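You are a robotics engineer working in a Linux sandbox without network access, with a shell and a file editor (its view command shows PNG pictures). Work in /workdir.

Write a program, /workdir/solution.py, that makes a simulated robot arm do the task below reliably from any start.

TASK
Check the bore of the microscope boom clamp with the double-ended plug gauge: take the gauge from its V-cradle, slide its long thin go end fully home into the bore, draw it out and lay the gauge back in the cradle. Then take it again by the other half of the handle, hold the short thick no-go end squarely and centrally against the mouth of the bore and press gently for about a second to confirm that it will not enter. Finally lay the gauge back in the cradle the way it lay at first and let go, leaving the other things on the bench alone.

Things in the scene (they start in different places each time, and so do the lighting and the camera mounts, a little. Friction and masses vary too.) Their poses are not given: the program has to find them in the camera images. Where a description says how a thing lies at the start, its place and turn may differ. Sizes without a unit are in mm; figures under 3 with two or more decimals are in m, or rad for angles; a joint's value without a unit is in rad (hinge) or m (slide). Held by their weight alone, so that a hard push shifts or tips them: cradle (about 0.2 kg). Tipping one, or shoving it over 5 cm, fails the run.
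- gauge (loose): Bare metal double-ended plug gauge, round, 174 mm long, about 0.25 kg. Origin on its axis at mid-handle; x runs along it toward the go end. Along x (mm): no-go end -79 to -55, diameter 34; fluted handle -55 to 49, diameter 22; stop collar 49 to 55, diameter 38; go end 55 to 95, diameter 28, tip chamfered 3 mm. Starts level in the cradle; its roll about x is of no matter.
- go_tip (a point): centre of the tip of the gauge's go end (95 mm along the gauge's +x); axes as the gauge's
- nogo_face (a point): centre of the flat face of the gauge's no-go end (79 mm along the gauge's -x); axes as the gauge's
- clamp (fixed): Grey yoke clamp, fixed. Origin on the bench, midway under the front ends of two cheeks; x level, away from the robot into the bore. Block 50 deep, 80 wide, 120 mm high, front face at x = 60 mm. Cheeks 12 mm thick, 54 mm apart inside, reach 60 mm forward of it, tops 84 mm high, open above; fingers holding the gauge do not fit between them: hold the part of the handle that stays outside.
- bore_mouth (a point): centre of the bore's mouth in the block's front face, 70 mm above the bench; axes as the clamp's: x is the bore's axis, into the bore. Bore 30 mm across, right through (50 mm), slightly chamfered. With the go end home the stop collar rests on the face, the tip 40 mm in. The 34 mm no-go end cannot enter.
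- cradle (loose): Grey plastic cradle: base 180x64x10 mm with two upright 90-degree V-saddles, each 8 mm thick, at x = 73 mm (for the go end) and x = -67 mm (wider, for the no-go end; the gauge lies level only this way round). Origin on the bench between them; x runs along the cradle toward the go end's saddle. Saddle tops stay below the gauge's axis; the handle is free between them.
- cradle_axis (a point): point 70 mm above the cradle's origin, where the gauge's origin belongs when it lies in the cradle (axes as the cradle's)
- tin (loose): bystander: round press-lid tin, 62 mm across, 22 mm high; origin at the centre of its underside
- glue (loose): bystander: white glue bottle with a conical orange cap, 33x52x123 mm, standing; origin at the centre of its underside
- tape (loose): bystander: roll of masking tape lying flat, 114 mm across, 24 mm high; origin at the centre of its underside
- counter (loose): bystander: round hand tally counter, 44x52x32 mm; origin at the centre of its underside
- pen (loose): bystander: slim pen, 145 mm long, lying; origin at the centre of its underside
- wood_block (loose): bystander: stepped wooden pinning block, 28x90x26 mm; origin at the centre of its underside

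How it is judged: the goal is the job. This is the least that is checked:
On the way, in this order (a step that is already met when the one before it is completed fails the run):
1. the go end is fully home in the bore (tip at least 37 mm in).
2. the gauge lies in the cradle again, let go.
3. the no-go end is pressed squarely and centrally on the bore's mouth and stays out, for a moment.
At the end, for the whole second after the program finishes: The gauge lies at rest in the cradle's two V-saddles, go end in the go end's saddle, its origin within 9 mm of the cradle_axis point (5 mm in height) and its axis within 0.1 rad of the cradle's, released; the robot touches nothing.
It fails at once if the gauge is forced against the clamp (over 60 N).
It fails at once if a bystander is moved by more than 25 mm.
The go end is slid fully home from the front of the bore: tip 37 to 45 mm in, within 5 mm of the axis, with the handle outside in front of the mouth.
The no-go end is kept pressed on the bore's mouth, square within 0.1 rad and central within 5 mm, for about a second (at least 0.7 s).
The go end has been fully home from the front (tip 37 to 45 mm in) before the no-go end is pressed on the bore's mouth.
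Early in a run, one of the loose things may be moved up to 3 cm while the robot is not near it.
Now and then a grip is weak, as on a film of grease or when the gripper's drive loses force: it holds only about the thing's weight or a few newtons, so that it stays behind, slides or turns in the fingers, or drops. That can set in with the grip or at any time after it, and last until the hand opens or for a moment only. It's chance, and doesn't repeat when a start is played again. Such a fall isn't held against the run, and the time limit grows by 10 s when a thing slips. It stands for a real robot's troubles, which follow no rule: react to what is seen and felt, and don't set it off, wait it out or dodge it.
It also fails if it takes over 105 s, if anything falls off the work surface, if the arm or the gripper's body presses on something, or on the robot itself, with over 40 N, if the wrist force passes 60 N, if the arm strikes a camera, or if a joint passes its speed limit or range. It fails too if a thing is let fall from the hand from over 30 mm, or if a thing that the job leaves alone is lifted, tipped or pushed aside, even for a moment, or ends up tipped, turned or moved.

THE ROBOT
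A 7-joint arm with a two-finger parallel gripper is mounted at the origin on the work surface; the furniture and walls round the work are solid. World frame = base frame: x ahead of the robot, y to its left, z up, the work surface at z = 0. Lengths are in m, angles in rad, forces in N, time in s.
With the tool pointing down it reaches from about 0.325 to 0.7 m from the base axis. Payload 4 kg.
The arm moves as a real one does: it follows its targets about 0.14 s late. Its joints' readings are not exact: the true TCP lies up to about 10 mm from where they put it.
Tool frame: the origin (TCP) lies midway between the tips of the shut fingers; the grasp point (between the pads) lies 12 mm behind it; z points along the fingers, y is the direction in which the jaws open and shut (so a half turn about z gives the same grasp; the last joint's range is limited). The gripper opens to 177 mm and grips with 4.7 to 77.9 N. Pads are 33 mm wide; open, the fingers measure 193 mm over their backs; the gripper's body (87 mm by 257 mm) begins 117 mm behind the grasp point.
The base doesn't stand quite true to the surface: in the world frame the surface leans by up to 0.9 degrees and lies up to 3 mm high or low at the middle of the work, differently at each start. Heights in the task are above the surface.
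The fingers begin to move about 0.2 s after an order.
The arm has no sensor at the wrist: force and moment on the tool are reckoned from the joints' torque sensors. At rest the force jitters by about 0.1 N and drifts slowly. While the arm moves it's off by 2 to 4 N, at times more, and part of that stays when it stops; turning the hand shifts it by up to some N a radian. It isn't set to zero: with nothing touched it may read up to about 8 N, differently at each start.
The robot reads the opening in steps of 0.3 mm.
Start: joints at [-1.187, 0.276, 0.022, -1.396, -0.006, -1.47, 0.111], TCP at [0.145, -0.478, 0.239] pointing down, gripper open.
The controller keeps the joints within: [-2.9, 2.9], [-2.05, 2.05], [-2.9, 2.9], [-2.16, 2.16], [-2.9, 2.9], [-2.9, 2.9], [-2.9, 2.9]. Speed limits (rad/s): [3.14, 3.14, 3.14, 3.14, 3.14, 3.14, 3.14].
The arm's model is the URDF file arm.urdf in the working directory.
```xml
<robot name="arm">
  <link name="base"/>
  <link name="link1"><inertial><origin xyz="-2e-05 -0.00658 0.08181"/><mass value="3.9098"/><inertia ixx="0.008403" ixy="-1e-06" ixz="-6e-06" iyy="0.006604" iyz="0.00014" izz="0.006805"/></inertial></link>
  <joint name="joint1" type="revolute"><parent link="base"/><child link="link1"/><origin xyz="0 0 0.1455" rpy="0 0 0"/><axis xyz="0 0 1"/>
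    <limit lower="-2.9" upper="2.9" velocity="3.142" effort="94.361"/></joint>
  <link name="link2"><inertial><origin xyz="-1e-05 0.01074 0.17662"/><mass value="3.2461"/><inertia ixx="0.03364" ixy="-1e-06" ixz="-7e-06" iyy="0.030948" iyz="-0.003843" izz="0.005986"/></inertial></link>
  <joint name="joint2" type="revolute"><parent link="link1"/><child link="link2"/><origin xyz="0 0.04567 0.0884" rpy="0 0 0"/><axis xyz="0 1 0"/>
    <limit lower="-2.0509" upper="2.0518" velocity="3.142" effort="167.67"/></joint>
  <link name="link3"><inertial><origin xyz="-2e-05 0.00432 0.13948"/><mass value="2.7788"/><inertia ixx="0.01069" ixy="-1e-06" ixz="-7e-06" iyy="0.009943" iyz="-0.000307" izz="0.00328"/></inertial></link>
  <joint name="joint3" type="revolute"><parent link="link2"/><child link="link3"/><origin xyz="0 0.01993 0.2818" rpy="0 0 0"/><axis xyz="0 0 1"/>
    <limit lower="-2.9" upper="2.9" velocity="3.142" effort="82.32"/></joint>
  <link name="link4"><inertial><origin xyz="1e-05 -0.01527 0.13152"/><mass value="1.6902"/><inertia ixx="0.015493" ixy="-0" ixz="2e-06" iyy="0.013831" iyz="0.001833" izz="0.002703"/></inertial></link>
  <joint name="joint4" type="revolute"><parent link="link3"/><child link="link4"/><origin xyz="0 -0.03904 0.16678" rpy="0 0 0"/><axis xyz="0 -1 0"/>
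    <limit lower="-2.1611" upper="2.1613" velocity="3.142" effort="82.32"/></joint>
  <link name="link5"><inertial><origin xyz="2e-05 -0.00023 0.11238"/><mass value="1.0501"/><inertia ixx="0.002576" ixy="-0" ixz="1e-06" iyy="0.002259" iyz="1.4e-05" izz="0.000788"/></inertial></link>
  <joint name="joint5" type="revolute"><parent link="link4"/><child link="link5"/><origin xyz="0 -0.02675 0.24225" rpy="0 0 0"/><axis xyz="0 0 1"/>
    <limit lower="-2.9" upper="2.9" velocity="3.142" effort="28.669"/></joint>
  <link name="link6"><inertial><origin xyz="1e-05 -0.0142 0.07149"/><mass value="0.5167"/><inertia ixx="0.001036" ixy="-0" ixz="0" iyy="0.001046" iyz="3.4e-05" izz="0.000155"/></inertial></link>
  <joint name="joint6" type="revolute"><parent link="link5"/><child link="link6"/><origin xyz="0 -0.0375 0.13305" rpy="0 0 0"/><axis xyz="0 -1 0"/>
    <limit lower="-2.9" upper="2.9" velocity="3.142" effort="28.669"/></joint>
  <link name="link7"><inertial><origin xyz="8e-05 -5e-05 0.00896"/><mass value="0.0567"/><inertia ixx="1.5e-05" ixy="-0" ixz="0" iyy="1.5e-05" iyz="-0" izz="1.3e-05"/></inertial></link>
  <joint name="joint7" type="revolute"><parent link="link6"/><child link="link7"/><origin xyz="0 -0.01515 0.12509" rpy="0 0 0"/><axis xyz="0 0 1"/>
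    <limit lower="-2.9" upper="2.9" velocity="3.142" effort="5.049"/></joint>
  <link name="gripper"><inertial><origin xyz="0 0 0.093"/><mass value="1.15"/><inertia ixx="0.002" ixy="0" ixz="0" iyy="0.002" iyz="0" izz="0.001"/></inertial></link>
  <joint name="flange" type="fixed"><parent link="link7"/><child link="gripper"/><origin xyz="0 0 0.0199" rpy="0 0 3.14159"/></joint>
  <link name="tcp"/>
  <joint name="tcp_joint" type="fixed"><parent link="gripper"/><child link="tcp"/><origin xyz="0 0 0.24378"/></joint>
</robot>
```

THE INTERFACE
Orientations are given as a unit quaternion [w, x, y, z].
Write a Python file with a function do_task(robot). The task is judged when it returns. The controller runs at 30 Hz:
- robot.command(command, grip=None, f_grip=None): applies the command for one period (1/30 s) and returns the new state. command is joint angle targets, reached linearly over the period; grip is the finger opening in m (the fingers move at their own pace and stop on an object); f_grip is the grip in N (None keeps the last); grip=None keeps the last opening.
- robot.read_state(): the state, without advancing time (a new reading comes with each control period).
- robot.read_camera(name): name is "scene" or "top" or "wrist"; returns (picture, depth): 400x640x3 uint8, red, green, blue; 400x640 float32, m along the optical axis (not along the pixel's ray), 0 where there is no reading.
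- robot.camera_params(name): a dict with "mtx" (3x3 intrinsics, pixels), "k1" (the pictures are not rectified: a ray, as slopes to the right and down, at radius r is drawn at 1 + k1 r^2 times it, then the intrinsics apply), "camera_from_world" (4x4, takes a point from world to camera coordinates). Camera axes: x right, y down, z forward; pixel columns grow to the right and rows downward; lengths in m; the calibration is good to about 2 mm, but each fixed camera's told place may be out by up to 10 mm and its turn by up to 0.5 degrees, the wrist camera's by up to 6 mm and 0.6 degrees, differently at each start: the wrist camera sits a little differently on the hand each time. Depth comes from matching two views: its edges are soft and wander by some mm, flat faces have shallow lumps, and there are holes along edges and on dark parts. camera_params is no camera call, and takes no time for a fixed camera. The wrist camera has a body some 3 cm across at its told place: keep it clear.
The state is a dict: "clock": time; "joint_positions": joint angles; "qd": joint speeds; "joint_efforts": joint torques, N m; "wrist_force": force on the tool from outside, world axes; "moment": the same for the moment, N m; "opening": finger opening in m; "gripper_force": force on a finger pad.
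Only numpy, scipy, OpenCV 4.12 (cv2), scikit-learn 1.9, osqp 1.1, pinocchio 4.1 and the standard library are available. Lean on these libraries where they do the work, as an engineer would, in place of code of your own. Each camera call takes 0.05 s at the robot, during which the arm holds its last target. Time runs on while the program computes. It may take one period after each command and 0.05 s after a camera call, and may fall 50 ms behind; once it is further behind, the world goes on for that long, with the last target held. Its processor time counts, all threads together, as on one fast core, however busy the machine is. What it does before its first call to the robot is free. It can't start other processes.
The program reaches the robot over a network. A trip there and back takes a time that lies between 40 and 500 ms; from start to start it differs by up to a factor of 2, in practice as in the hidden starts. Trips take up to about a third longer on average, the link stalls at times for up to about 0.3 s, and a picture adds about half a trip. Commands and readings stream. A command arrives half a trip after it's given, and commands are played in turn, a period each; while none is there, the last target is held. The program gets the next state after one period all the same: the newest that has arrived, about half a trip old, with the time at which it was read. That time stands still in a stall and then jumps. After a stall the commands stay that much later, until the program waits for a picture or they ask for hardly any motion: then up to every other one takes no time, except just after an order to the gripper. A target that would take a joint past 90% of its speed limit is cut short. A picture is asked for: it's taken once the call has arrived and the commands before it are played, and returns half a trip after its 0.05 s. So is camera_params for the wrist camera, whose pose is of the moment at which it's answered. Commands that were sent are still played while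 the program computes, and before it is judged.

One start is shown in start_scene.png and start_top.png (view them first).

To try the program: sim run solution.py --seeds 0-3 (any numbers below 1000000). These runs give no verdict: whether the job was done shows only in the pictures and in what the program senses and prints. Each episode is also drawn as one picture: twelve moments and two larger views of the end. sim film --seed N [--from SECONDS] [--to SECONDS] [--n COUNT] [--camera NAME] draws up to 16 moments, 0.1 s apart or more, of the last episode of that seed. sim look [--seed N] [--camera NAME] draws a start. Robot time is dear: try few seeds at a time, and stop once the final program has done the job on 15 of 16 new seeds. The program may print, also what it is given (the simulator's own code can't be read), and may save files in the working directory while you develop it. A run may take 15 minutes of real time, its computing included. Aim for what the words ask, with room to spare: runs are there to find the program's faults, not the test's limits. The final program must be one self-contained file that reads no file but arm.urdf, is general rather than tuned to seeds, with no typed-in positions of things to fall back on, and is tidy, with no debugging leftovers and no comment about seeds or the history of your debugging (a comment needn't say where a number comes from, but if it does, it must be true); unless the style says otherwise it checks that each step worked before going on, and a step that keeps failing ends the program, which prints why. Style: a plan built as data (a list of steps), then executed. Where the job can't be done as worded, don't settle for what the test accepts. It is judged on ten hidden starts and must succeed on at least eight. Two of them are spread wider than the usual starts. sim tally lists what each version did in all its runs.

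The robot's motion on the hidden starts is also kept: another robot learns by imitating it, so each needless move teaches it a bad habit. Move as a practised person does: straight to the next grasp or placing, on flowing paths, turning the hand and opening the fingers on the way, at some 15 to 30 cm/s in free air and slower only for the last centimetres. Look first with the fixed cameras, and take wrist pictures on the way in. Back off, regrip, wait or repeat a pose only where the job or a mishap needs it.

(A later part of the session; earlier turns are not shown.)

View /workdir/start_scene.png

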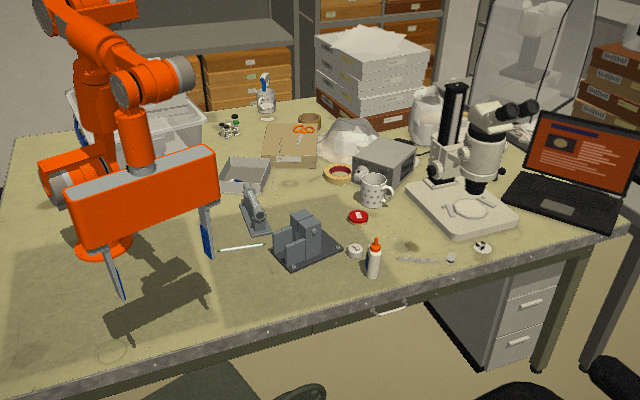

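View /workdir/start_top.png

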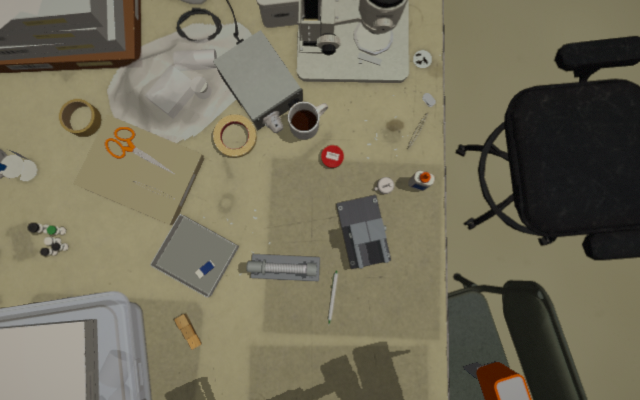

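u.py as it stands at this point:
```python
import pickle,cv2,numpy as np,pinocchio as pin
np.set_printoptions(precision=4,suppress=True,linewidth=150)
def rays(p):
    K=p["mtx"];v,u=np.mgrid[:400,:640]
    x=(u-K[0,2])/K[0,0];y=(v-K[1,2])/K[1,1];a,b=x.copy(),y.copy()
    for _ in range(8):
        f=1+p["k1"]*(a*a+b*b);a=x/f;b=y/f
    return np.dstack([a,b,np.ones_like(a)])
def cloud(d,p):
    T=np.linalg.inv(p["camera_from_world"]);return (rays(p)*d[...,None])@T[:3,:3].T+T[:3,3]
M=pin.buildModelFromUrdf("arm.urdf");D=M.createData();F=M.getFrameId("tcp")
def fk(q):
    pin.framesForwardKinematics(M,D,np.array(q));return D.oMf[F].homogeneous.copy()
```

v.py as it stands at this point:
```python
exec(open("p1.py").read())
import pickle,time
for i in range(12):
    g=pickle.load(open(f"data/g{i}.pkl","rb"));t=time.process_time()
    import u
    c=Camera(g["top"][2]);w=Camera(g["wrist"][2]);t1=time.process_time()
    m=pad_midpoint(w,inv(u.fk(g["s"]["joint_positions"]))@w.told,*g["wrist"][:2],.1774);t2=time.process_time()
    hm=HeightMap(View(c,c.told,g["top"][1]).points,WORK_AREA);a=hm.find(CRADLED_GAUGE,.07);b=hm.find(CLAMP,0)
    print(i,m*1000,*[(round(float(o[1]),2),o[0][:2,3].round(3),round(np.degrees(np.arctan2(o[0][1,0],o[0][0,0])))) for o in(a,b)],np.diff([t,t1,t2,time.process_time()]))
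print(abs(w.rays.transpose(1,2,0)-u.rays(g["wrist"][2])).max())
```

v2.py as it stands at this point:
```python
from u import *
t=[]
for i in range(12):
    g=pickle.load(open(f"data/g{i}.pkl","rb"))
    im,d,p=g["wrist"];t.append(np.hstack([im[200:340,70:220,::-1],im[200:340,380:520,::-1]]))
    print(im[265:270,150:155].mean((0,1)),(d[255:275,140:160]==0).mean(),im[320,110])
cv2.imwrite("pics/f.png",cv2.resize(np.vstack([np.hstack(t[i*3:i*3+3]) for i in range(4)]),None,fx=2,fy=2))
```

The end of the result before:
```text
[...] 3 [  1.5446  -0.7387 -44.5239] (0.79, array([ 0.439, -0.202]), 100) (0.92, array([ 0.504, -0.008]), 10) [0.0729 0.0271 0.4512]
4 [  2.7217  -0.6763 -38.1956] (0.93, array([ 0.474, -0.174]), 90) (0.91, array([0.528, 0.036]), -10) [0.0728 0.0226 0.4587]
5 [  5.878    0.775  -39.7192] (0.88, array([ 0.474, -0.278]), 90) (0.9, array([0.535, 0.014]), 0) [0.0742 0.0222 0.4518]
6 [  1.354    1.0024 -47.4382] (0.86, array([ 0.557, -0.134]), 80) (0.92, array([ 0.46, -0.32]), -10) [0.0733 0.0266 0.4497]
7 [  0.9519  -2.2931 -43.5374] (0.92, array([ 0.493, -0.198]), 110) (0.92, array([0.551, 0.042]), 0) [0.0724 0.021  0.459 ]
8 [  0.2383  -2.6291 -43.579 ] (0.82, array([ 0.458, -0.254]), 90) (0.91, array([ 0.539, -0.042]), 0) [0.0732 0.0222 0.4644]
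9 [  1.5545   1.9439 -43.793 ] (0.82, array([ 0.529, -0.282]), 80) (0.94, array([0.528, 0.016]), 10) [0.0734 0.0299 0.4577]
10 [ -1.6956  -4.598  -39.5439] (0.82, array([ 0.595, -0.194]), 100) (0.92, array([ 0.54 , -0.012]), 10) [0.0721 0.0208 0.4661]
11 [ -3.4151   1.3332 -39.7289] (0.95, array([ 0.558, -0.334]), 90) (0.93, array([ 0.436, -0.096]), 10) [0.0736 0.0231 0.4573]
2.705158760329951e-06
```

```bash
cd /workdir; cat p1.py p2.py rec.py > dev.py; sim run dev.py --seeds 0-0
```

```text
seed 0: ran (5.26 s, 0.26 s of it while the program computed)
  peaks (forces smoothed over 0.04 s; joint_speed as a share of its limit): {'wrist_N': 0.92, 'joint_speed': 0.33}
  printed:
    0.84671587 0.9220668
    Traceback (most recent call last):
      File "/workdir/dev.py", line 517, in do_task
        try: _task(r)
             ~~~~~^^^
      File "/workdir/dev.py", line 479, in do_task
        v=j.look();j.gauge=j.see_gauge(v,j.gauge,(.03,.012,.003));g=j.grasp(end)
                           ~~~~~~~~~~~^^^^^^^^^^^^^^^^^^^^^^^^^^^
      File "/workdir/dev.py", line 459, in see_gauge
        P=v.near(G,(-.11,-.05,0.0 if gates[0]<.01 else -.008),(.13,.05,.04))
      File "/workdir/dev.py", line 173, in near
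        inside = (local > np.c_[low]) & (local < np.c_[high])
                  ^^^^^^^^^^^^^^^^^^
    ValueError: operands could not be broadcast together with shapes (3,250452) (1,3) 
    
    saved 2
seed 0 drawn, picture: /workdir/pics/film_15_0.png
1 run
```

```bash
cd /workdir; sed -i 's/np.c_\[low\]/np.vstack(low)/; s/np.c_\[high\]/np.vstack(high)/' p1.py; cat p1.py p2.py rec.py > dev.py; sim run dev.py --seeds 0-0
```

```text
seed 0: ran (41.08 s, 0.33 s of it while the program computed)
  peaks (forces smoothed over 0.04 s; joint_speed as a share of its limit): {'wrist_N': 12.26, 'joint_speed': 0.66}
  printed:
    0.84671587 0.9220668
    gauge [ 570.1 -316.7   73.7   95.1    0.1    0. ] 0.96 0.93 in hand [ 22.3  12.3 -72.    5.    0.1   0.1]
    gauge [ 569.1 -316.4  105.4   95.     0.4    0. ] 0.99 1.0 in hand [30.8  0.4 11.4 -0.1  0.3 -0.1]
    gauge [448.2 -22.  162.  -10.   -0.1  -0. ] 0.98 1.0 in hand [31.   0.4 11.6 -0.   0.3 -0.1]
    clamp [501.5 -38.5   5.1 -10.9  -0.1   0.6] 0.95
    gauge [454.9 -30.2  75.4 -10.9  -0.1   0. ] 0.98 0.98 in hand [30.7  0.3 11.5 -0.1  0.3 -0.7]
    clamp [501.5 -38.5   5.2 -10.5  -0.    0.6] 0.98
    10.66 4.0 [-8.3 -0.2 -0.9] [ 1.4  0.1 -0.6] [-0.12  0.36  0.09]
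    10.79 2.0 [-6.  -0.1 -0.5] [-0.5  0.8 -0.2] [-0.    0.64  0.16]
    10.92 -0.0 [-3.9 -0.1 -0.3] [-0.2  1.5 -1. ] [0.06 0.62 0.15]
    11.06 -2.0 [-1.7  0.  -0.1] [ 0.1  0.7 -1.1] [-0.07  0.57  0.14]
    11.19 -4.0 [ 0.4  0.1 -0.1] [-0.8  0.6 -1.9] [-0.15  0.71  0.18]
    11.32 -6.0 [ 2.4  0.1 -0. ] [-1.3  0.  -2.2] [-0.25  0.79  0.18]
    11.45 -8.0 [ 4.2  0.2 -0. ] [-0.4  0.8 -1.6] [-0.08  0.64  0.16]
    11.59 -10.0 [ 6.4  0.2 -0. ] [-0.1  1.6 -0.7] [0.09 0.59 0.15]
    11.72 -12.0 [ 8.3  0.2 -0. ] [ 0.7  1.1 -0.9] [0.01 0.45 0.1 ]
    11.86 -14.0 [10.3  0.3 -0. ] [ 0.5  1.  -1.6] [-0.08  0.5   0.11]
    11.99 -16.0 [12.3  0.3 -0. ] [ 0.8  0.9 -1.6] [-0.07  0.45  0.11]
    12.12 -18.0 [14.3  0.3 -0.1] [ 0.5  0.9 -1.1] [-0.04  0.49  0.11]
    12.26 -20.0 [16.3  0.4 -0.1] [-1.   1.6 -1.1] [0.07 0.75 0.21]
    12.39 -22.0 [18.4  0.2 -0. ] [-1.2  0.9 -0.4] [-0.    0.79  0.2 ]
    12.53 -24.0 [20.4  0.1 -0. ] [ 0.4  1.2 -1. ] [0.03 0.49 0.11]
    12.66 -26.0 [22.4  0.1 -0. ] [ 0.6  1.3 -0.9] [0.01 0.5  0.12]
    12.79 -28.0 [24.4  0.1 -0. ] [ 0.8  2.1 -1.3] [0.14 0.45 0.12]
    12.93 -30.0 [26.4  0.1 -0. ] [ 0.5  0.4 -0.8] [-0.12  0.48  0.1 ]
    13.06 -32.0 [28.4  0.1 -0. ] [ 1.   0.8 -0.5] [-0.02  0.39  0.08]
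    13.19 -34.0 [30.4  0.1 -0. ] [ 0.1  1.  -0.3] [0.   0.55 0.13]
    13.32 -36.0 [32.4  0.1 -0. ] [-1.3 -0.5 -0.7] [-0.24  0.77  0.18]
    13.46 -36.8 [34.4  0.1 -0. ] [-2.   1.1 -0.9] [0.   0.91 0.24]
    13.58 -37.6 [35.9  0.  -0. ] [-0.5  0.8 -0.8] [-0.06  0.66  0.16]
    13.72 -38.4 [36.9  0.  -0. ] [ 0.1  0.5 -1.4] [-0.11  0.54  0.12]
    13.86 -39.2 [37.7  0.1 -0. ] [-0.1  0.9 -0.5] [0.   0.56 0.13]
    13.98 -40.0 [38.5  0.1 -0. ] [-1.1  1.4 -0.3] [0.07 0.77 0.2 ]
    14.12 -40.8 [39.4  0.1 -0. ] [-0.9  1.6 -0.8] [0.09 0.7  0.19]
    14.26 -41.6 [40.  0. -0.] [-1.6  1.3 -0.4] [0.08 0.86 0.21]
    14.39 -42.4 [40.  -0.1 -0.3] [-3.   0.9 -0.2] [-0.02  1.17  0.19]
    14.53 -43.2 [40.  -0.1 -0.5] [-5.   0.7  0.5] [-0.01  1.63  0.19]
    14.66 -44.0 [40.  -0.2 -0.7] [-7.   0.8  0.3] [-0.03  2.08  0.18]
    14.78 -44.8 [40.  -0.2 -0.8] [-8.6  1.3  1.7] [0.1  2.43 0.18]
    14.98 -45.2 [40.  -0.3 -0.9] [-11.1   1.5   3.7] [0.16 2.96 0.2 ]
    15.12 -45.2 [40.  -0.3 -0.9] [-12.2   1.4   5. ] [0.16 3.18 0.2 ]
    15.25 -45.2 [40.  -0.3 -0.9] [-12.3   1.3   5.2] [0.14 3.2  0.2 ]
    15.39 -45.2 [40.  -0.3 -0.9] [-12.4   1.2   5.1] [0.13 3.22 0.2 ]
    15.53 -45.2 [40.  -0.3 -0.9] [-12.4   1.1   5. ] [0.12 3.21 0.2 ]
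    15.66 -45.2 [40.  -0.3 -0.9] [-12.2   1.2   4.9] [0.12 3.19 0.19]
    15.79 -45.2 [40.  -0.3 -0.9] [-12.2   1.3   5. ] [0.13 3.18 0.19]
    15.93 -45.2 [40.  -0.3 -0.9] [-12.3   1.3   4.9] [0.14 3.2  0.19]
    gauge [506.6 -40.4  74.4 -10.3  -0.3   0. ] 0.98 0.76 in hand [31.   0.4 12.1  0.  -0.6 -1.2]
    clamp [501.6 -38.6   5.4 -10.8  -0.1   0.7] 0.97
    rel [ 5.3  0.1 69.   0.5 -0.2 -0.7]
    gauge [ 572.  -314.2  119.    95.3    0.9    0. ] 0.98 1.0 in hand [30.8  0.4 11.4 -0.   0.3 -1.1]
    gauge [ 569.4 -313.1   74.1   95.    -0.1    0. ] 0.97 0.98 in hand [ 18.   -0.2 -52.1 180.   -0.1  -0. ]
    gauge [ 570.1 -312.8  105.9   95.1   -0.2   -0. ] 0.99 0.95 in hand [  21.4    0.4   11.6 -179.9   -0.2    0. ]
    gauge [453.  -32.  166.4 169.1   0.1   0. ] 0.98 0.98 in hand [  21.2    0.4   11.7 -179.9   -0.2    0.7]
    clamp [501.3 -38.4   5.2 -10.2  -0.    0.6] 0.96
    gauge [470.6 -33.9  75.8 169.7   0.    0. ] 0.99 1.0 in hand [  21.2    0.4   11.7 -179.9   -0.2    1.4]
    clamp [501.7 -38.6   5.  -10.6  -0.1   0.7] 0.97
    31.23 4.0 [-9.4 -0.5 -1. ] [-0.1 -0.5 -1.3] [-0.19  0.33  0.09]
    31.37 3.2 [-6.  -0.2 -0.5] [-1.4 -0.3 -0.2] [-0.09  0.55  0.15]
    31.49 2.4 [-3.7  0.  -0.3] [-1.1 -0.2 -0.3] [-0.09  0.49  0.14]
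    31.62 1.6 [-2.9  0.1 -0.1] [-2.1 -0.2  0.2] [-0.07  0.64  0.18]
    31.77 0.8 [-2.1  0.1 -0.1] [-1.6  0.3 -0.3] [-0.02  0.59  0.18]
    31.89 -0.0 [-1.4  0.1 -0. ] [-0.7 -0.2  0.1] [-0.1   0.42  0.12]
    32.03 -0.8 [-0.6  0.1 -0. ] [-0.7  0.4  0.1] [0.02 0.42 0.11]
    32.17 -1.6 [ 0.   0.1 -0. ] [-1.5 -0.3  0.4] [-0.08  0.59  0.15]
    32.3 -2.4 [ 0.  -0.  -0.3] [-2.9  0.2  0.6] [0.03 0.94 0.17]
    32.42 -3.2 [ 0.1 -0.1 -0.5] [-4.9  0.6  0.5] [0.06 1.42 0.22]
    32.56 -4.0 [ 0.1 -0.2 -0.7] [-7.3 -0.2  0.7] [-0.07  1.98  0.26]
    32.7 -4.8 [ 0.1 -0.3 -1. ] [-8.4 -0.3  1.4] [-0.06  2.23  0.27]
    32.93 -5.4 [ 0.1 -0.3 -1.4] [-11.8  -0.7   2.6] [-0.08  2.91  0.35]
    33.07 -5.4 [ 0.1 -0.4 -1.5] [-12.1  -0.2   2.9] [0.01 2.99 0.34]
    33.2 -5.4 [ 0.1 -0.4 -1.5] [-12.2  -0.2   3. ] [0.03 2.98 0.34]
    33.33 -5.4 [ 0.1 -0.4 -1.5] [-12.1  -0.1   3. ] [0.03 2.98 0.33]
    33.47 -5.4 [ 0.1 -0.4 -1.5] [-12.2  -0.2   3.1] [0.02 2.99 0.34]
    33.59 -5.4 [ 0.1 -0.4 -1.5] [-12.1   0.    3. ] [0.03 2.99 0.34]
    33.73 -5.4 [ 0.1 -0.4 -1.5] [-12.2   0.    2.9] [0.04 3.   0.34]
    33.87 -5.4 [ 0.1 -0.4 -1.5] [-12.2  -0.1   3. ] [0.03 2.99 0.34]
    gauge [482.9 -36.3  73.3 169.5  -0.2   0. ] 0.98 1.0 in hand [  21.3    0.4   11.8 -179.8    0.1    2. ]
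    clamp [501.3 -38.8   5.4 -10.3  -0.    0.6] 0.96
    rel [-18.5  -0.1  67.9 179.8  -0.2   0.6]
    gauge [ 571.3 -310.1  119.6   95.1   -0.4   -0. ] 0.98 0.98 in hand [  21.3    0.4   11.6 -179.9   -0.2    2.1]
    gauge [ 569.5 -314.1   74.2   95.1   -0.1    0. ] 0.96 0.95 in hand [  22.3   -1.6  -57.3 -179.8   -0.1    2. ]
    saved 3
seed 0 drawn, picture: /workdir/pics/film_16_0.png
1 run
```

View /workdir/pics/film_16_0.png

```bash
cd /workdir; cat > w.py <<'E'
from u import *
import sys
r=pickle.load(open(f"data/r{sys.argv[1]}.pkl","rb"))
t=[]
for k in map(int,sys.argv[2:]):
    p=r["pics"][k];d=p["d"];z=cv2.applyColorMap(np.clip((d-.15)/.25*255,0,255).astype(np.uint8),cv2.COLORMAP_TURBO);z[d==0]=0
    t.append(cv2.resize(np.vstack([p["im"][:340,200:440,::-1],z[:340,200:440]]),None,fx=1.6,fy=1.6,interpolation=cv2.INTER_CUBIC))
cv2.imwrite("pics/w.png",np.hstack(t))
E
python w.py 3 3 5 6 7 12
cat > v.py <<'E'
from u import *
r=pickle.load(open(f"data/r3.pkl","rb"))
print([(round(p["st"]["clock"],2)) for p in r["pics"]])
for c,g,f,s in r["log"][::2]:
  if 4<s["clock"]<6.6 or 20<s["clock"]<23: print(round(s["clock"],2),g,(fk(c)[:3,3]*1000).round(1),((fk(c)-fk(s["joint_positions"]))[:3,3]*1000).round(1),s["wrist_force"].round(1),round(s["opening"],4),round(s["gripper_force"],1))
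E
python v.py
```

View /workdir/pics/w.png

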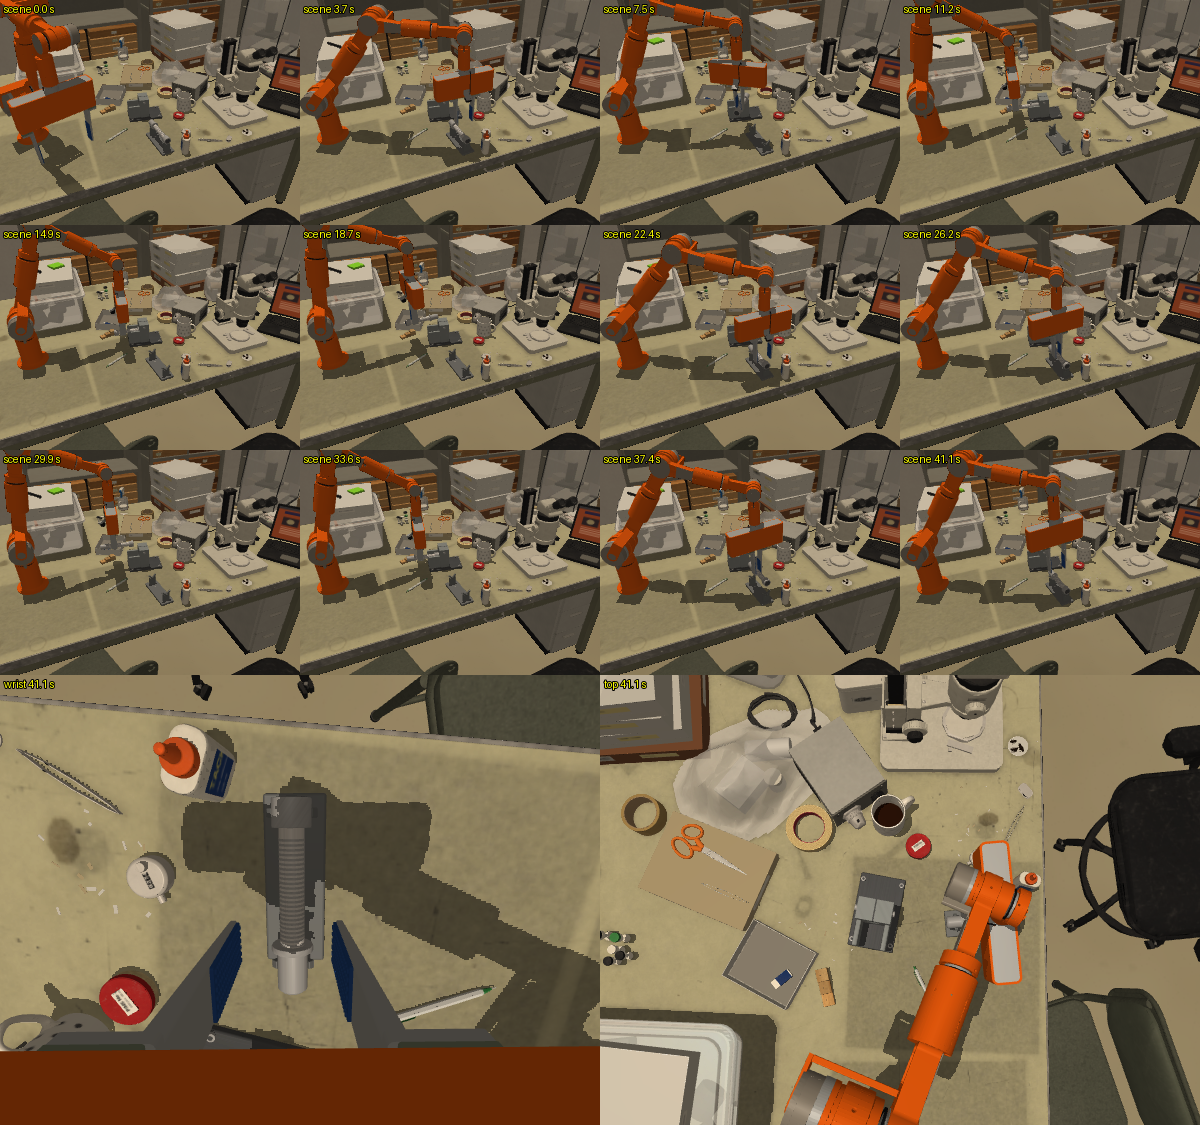

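```text
[0.37, 0.59, 3.9, 6.19, 8.9, 10.19, 16.14, 20.73, 24.71, 26.92, 29.4, 30.77, 34.08, 37.33, 39.65]
4.01 None [ 581.8 -340.2  144.2] [-0.6 -0.9 -1.2] [-1.3 -3.5 -5.4] 0.065 0.0
4.08 None [ 581.1 -340.6  141.2] [-1.3 -1.3 -4.1] [-1.4 -3.2 -5.3] 0.065 0.0
4.14 None [ 580.  -341.4  135.5] [-2.4 -2.1 -9.7] [-1.3 -3.3 -5.3] 0.065 0.0
4.2 None [ 578.3 -342.6  126.6] [ -4.   -3.3 -18.5] [-1.3 -2.8 -5.3] 0.065 0.0
4.27 None [ 576.5 -343.9  114.7] [ -6.3  -4.3 -29.2] [-0.1 -3.9 -4.6] 0.065 0.0
4.34 None [ 574.8 -345.1  101. ] [ -7.6  -4.9 -37.5] [-1.7 -3.7 -5.6] 0.065 0.0
4.41 None [ 573.6 -346.    87.9] [ -7.4  -4.9 -43.1] [-1.  -2.9 -5.3] 0.065 0.0
4.47 None [ 573.  -346.4   77.4] [ -6.4  -4.2 -44.8] [-0.1 -3.8 -3.5] 0.065 0.0
4.54 None [ 572.8 -346.5   70. ] [ -4.7  -3.  -38.8] [-0.5 -2.9 -5. ] 0.065 0.0
4.61 None [ 572.7 -346.6   65.3] [ -3.2  -2.2 -31.1] [-2.  -3.  -5.6] 0.065 0.0
4.67 None [ 572.7 -346.6   62.9] [ -2.1  -1.7 -22.5] [-0.6 -2.6 -5.4] 0.065 0.0
4.74 None [ 572.7 -346.6   61.9] [ -1.4  -1.4 -14.6] [-0.5 -4.3 -6.6] 0.065 0.0
4.8 0.0 [ 572.7 -346.6   61.7] [-1.1 -1.2 -9.1] [-1.  -3.3 -6.1] 0.065 0.0
4.87 None [ 572.7 -346.6   61.7] [-0.8 -1.  -4.8] [-1.  -4.5 -6. ] 0.065 0.0
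4.94 None [ 572.7 -346.6   61.7] [-0.6 -0.7 -2.2] [-0.9 -2.9 -6.3] 0.065 0.0
5.01 None [ 572.7 -346.6   61.7] [-0.5 -0.4 -1.2] [-1.1 -3.7 -6.1] 0.065 0.0
5.08 None [ 572.7 -346.6   61.7] [-0.4 -0.2 -0.8] [-0.6 -4.2 -5.1] 0.065 0.0
5.13 None [ 572.7 -346.6   61.7] [-0.3 -0.  -0.6] [-0.8 -4.1 -5.2] 0.0607 0.0
5.21 None [ 572.7 -346.6   61.7] [-0.2  0.  -0.4] [-1.3 -4.3 -4.8] 0.0481 0.0
5.28 None [ 572.7 -346.6   61.7] [-0.2  0.  -0.3] [-1.1 -4.4 -4.8] 0.0353 0.0
5.34 None [ 572.7 -346.6   61.7] [-0.7  0.1 -0.3] [ 2.6 -3.1 -5.6] 0.0219 1.2
5.4 None [ 572.7 -346.6   61.9] [-0.4  0.3 -0.1] [-0.  -3.4 -3.8] 0.0214 45.0
5.47 None [ 572.7 -346.6   62.9] [-0.4  0.3  1. ] [-0.3 -3.7 -4. ] 0.0214 45.0
5.54 None [ 572.7 -346.6   66.1] [-0.4  0.3  4.2] [-0.1 -3.9 -4.2] 0.0214 45.0
5.6 None [ 572.7 -346.6   72.2] [-0.4  0.3 10.3] [-0.3 -3.6 -4.1] 0.0214 45.0
5.67 None [ 572.7 -346.6   80.5] [-0.4  0.3 18.5] [ 1.  -4.3 -4.7] 0.0214 45.0
5.74 None [ 572.7 -346.6   88.3] [ 1.4 -0.6 26.1] [ 0.5 -3.6 -7.8] 0.0214 45.0
5.81 None [ 572.7 -346.6   93.5] [ 3.3 -1.4 29. ] [ -1.2  -2.  -10.7] 0.0214 45.0
5.88 None [ 572.7 -346.6   96. ] [ 3.1 -1.2 25.2] [ -0.   -3.7 -10.1] 0.0214 45.0
5.93 None [ 572.7 -346.6   96.7] [ 1.8 -0.4 18.4] [ 0.1 -3.9 -8.9] 0.0214 45.0
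6.22 None [ 572.7 -346.6   96.9] [0.6 0.4 1.7] [ 0.6 -4.3 -8.8] 0.0214 45.0
6.28 None [ 572.7 -346.6   98. ] [0.6 0.4 2.2] [ 0.1 -3.9 -9.4] 0.0214 45.0
6.36 None [ 572.7 -346.6  101.2] [0.5 0.3 5.1] [ 0.4 -3.6 -9. ] 0.0214 45.0
6.42 None [ 572.7 -346.5  107.3] [ 0.4  0.3 10.8] [-0.1 -3.6 -8.8] 0.0214 45.0
6.49 None [ 572.3 -345.7  116.5] [ 0.1  1.  19. ] [-0.2 -3.7 -8.7] 0.0214 45.0
6.56 None [ 571.1 -343.   127.8] [-1.1  3.6 27.8] [-1.  -3.7 -9.8] 0.0214 45.0
20.01 None [ 572.3 -346.2  123.9] [ 10.8 -31.2 -24.6] [-0.9 -3.3 -8.1] 0.0214 45.0
20.07 None [ 572.8 -347.4  115.5] [  6.6 -21.1 -29.3] [ 0.3 -2.7 -7.5] 0.0214 45.0
20.14 None [ 572.9 -347.7  110.3] [  4.6 -12.  -28.1] [ 0.1 -3.3 -7.9] 0.0214 45.0
20.21 None [ 573.  -347.7  107.8] [  3.3  -6.4 -22.4] [-1.  -4.7 -8.4] 0.0214 45.0
20.27 None [ 573.  -347.7  107. ] [  1.1  -3.5 -15.8] [-0.5 -4.7 -9.6] 0.0214 45.0
20.34 None [ 573.  -347.7  106.9] [ -0.9  -1.3 -10.9] [-0.3 -5.1 -7.8] 0.0214 45.0
20.41 None [ 573.  -347.7  106.9] [-1.1 -0.7 -6.5] [-0.3 -3.8 -9.1] 0.0214 45.0
20.47 None [ 573.  -347.7  106.9] [-1.  -0.6 -4. ] [ 1.1 -3.6 -8.8] 0.0214 45.0
20.76 None [ 573.  -347.7  106.8] [-1.5 -1.8 -0.8] [-0.4 -3.5 -7.2] 0.0214 45.0
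20.82 None [ 573.  -347.7  105.7] [-1.  -1.2 -1.6] [-0.6 -3.8 -7.3] 0.0214 45.0
20.89 None [ 573.  -347.7  102.5] [-0.8 -0.9 -4.6] [-0.7 -3.7 -7.8] 0.0214 45.0
20.96 None [ 573.  -347.6   96.4] [ -0.6  -0.6 -10.5] [-0.4 -3.4 -7.7] 0.0214 45.0
21.02 None [ 573.  -347.5   87.8] [ -0.5  -0.1 -18.4] [-0.5 -3.1 -7.2] 0.0214 45.0
21.08 None [ 573.  -347.4   78.9] [ -0.4   0.4 -25. ] [-0.4 -4.  -6.8] 0.0214 45.0
21.16 None [ 573.  -347.4   72.2] [ -0.1   1.1 -26.5] [-0.5 -3.7 -6.7] 0.0214 45.0
21.22 None [ 573.  -347.3   67.7] [  0.    1.1 -24.9] [ 0.5 -3.7 -6.6] 0.0214 45.0
21.29 None [ 573.  -347.3   64.7] [  0.2   0.6 -18.9] [-1.2 -2.6 -9.2] 0.0214 45.0
21.35 None [ 573.  -347.3   62.8] [  0.4   0.4 -14.4] [-0.1 -4.6 -7.3] 0.0214 45.0
21.43 None [ 573.  -347.3   62.2] [ 0.4  0.2 -8.9] [ 0.7 -2.  -9.7] 0.0214 45.0
21.49 0.065 [ 573.  -347.3   62.1] [ 0.3  0.2 -5.1] [-0.8 -3.1 -9.1] 0.0214 45.0
21.56 None [ 573.  -347.3   62.1] [ 0.2  0.1 -2.5] [  0.3  -3.8 -10.1] 0.0214 45.0
21.62 None [ 573.  -347.3   62.1] [ 0.4  0.1 -1.3] [-0.6 -4.4 -8. ] 0.0214 45.0
21.69 None [ 573.  -347.3   62.1] [ 0.9 -0.  -0.8] [-1.  -3.8 -8. ] 0.0214 45.0
21.76 None [ 573.  -347.3   62.1] [ 1.2 -0.3 -0.6] [-0.7 -2.6 -7.5] 0.0214 45.0
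21.82 None [ 573.  -347.3   62.1] [ 0.6 -0.2 -0.7] [ 0.5 -2.9 -4.8] 0.0257 0.0
21.88 None [ 573.  -347.3   62.3] [-1.   0.4 -0.3] [-0.4 -3.9 -4.5] 0.0368 0.0
21.95 None [ 573.  -347.3   63.4] [-1.1  0.5  0.6] [-0.6 -4.  -4.5] 0.0494 0.0
22.02 None [ 573.  -347.3   66.6] [-1.2  0.5  3.9] [-0.9 -3.8 -4.9] 0.0605 0.0
22.09 None [ 573.  -347.3   72.6] [-1.2  0.5 10. ] [-0.7 -3.5 -4.8] 0.064 0.0
22.16 None [ 573.  -347.3   82. ] [-0.6  0.2 19.3] [-0.3 -4.1 -4.9] 0.0648 0.0
22.22 None [ 573.  -347.3   94.2] [ 1.3 -0.6 31.4] [-0.9 -2.8 -6.4] 0.065 0.0
22.29 None [ 573.  -347.2  107.7] [ 2.1 -0.9 41.6] [ 0.5 -3.4 -6.5] 0.065 0.0
22.36 None [ 572.9 -346.7  119.2] [ 2.  -0.3 45.7] [-0.8 -2.4 -5.6] 0.065 0.0
22.43 None [ 572.8 -345.5  125.3] [ 1.2  1.4 40.6] [ 0.4 -3.4 -5.9] 0.065 0.0
22.49 None [ 572.7 -344.1  126.7] [ 0.7  3.1 29.8] [-0.2 -3.8 -6. ] 0.065 0.0
22.56 None [ 572.5 -342.3  126.7] [ 0.3  5.  18.5] [ 0.3 -5.  -5.4] 0.065 0.0
22.62 None [ 572.3 -340.2  126.7] [ 0.1  6.7 10.5] [-0.2 -3.4 -5.8] 0.065 0.0
22.68 None [ 572.1 -338.   126.7] [0.2 8.2 6.5] [-1.  -3.7 -5.3] 0.065 0.0
22.75 None [ 571.9 -335.8  126.7] [0.3 8.9 4.4] [-0.8 -2.3 -5.7] 0.065 0.0
22.82 None [ 571.7 -333.6  126.7] [-0.7  9.9  2.3] [-2.  -2.9 -4.5] 0.065 0.0
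22.88 None [ 571.5 -331.4  126.7] [-0.3  9.9  1.3] [-1.5 -2.2 -4.9] 0.065 0.0
22.96 None [ 571.3 -329.1  126.7] [-0.1  9.6  1.2] [-1.7 -3.6 -5.5] 0.065 0.0
```

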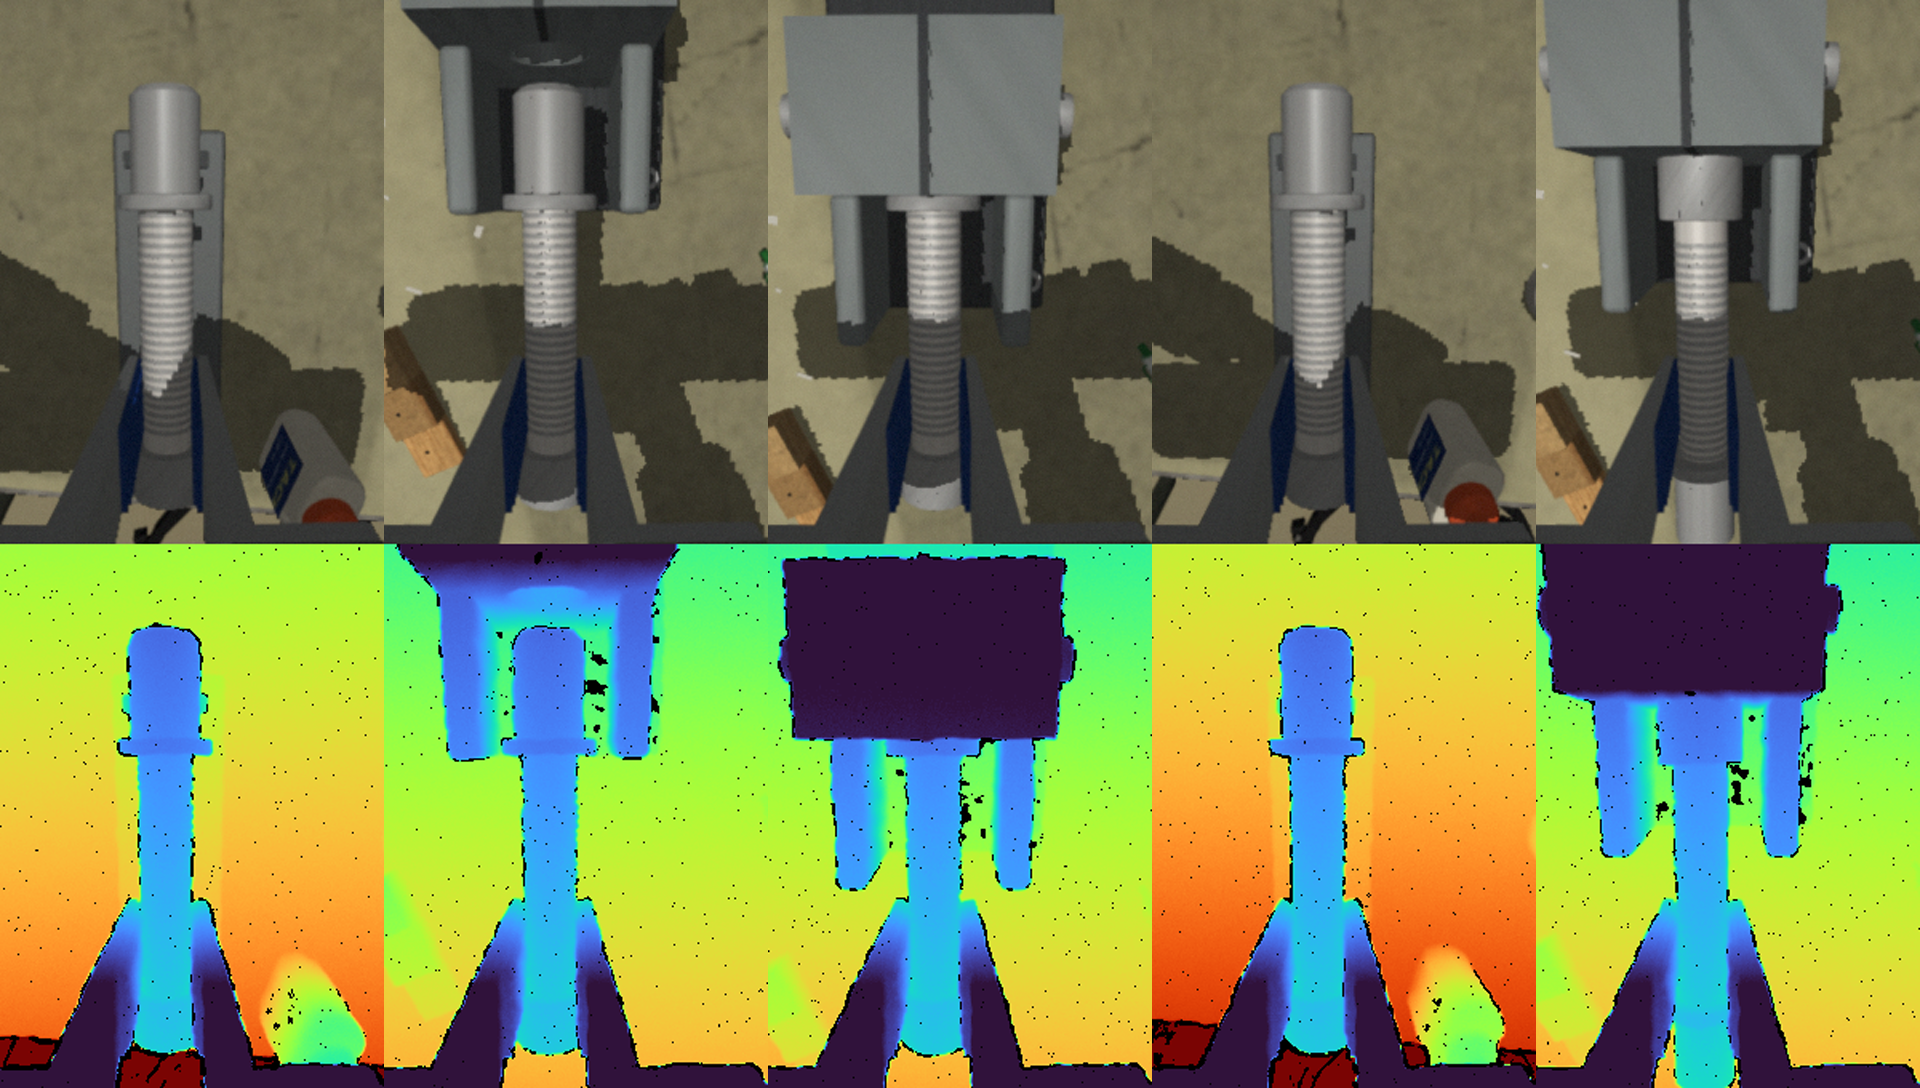

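```bash
cd /workdir; cat > v.py <<'E'
exec(open("p1.py").read())
import pickle,u
r=pickle.load(open("data/r3.pkl","rb"));p,s=r["par"]["wrist"];w=Camera(p);mount=inv(u.fk(s["joint_positions"]))@w.told
G=frame((.570,-.315,.074),(0,0,np.radians(95)));A=[]
for k in(2,8,14):
    pic=r["pics"][k];v=View(w,u.fk(pic["st"]["joint_positions"])@mount,pic["d"])
    G,q=fit_shape(gauge_distance,G,v.near(G,(-.11,-.05,-.004),(.13,.05,.03)),[0,1,2,4,5],(.02,.01,.003))
    A.append(apply(inv(G),v.near(G,(-.11,-.05,-.08),(.11,.05,.03)))*1000)
A=np.hstack(A);t=np.full((1000,1800,3),255,np.uint8)
def plot(a,b,ox,oy,S=5):
    t[np.clip((oy-b*S).astype(int),0,999),np.clip((ox+a*S).astype(int),0,1799)]=0
    for i in range(-100,101,10):
        cv2.circle(t,(int(ox+i*S),oy),2,(0,0,255),-1);cv2.circle(t,(ox,int(oy+i*S)),2,(0,0,255),-1)
plot(A[0],A[2],560,130);k=(A[2]>-64)&(A[2]<-5);plot(A[0,k],A[1,k],560,750)
k=abs(A[0]-73)<4;plot(A[1,k],A[2,k],1450,130);k=abs(A[0]+67)<4;plot(A[1,k],A[2,k],1450,620)
cv2.imwrite("pics/f.png",t)
E
python v.py
```

View /workdir/pics/f.png

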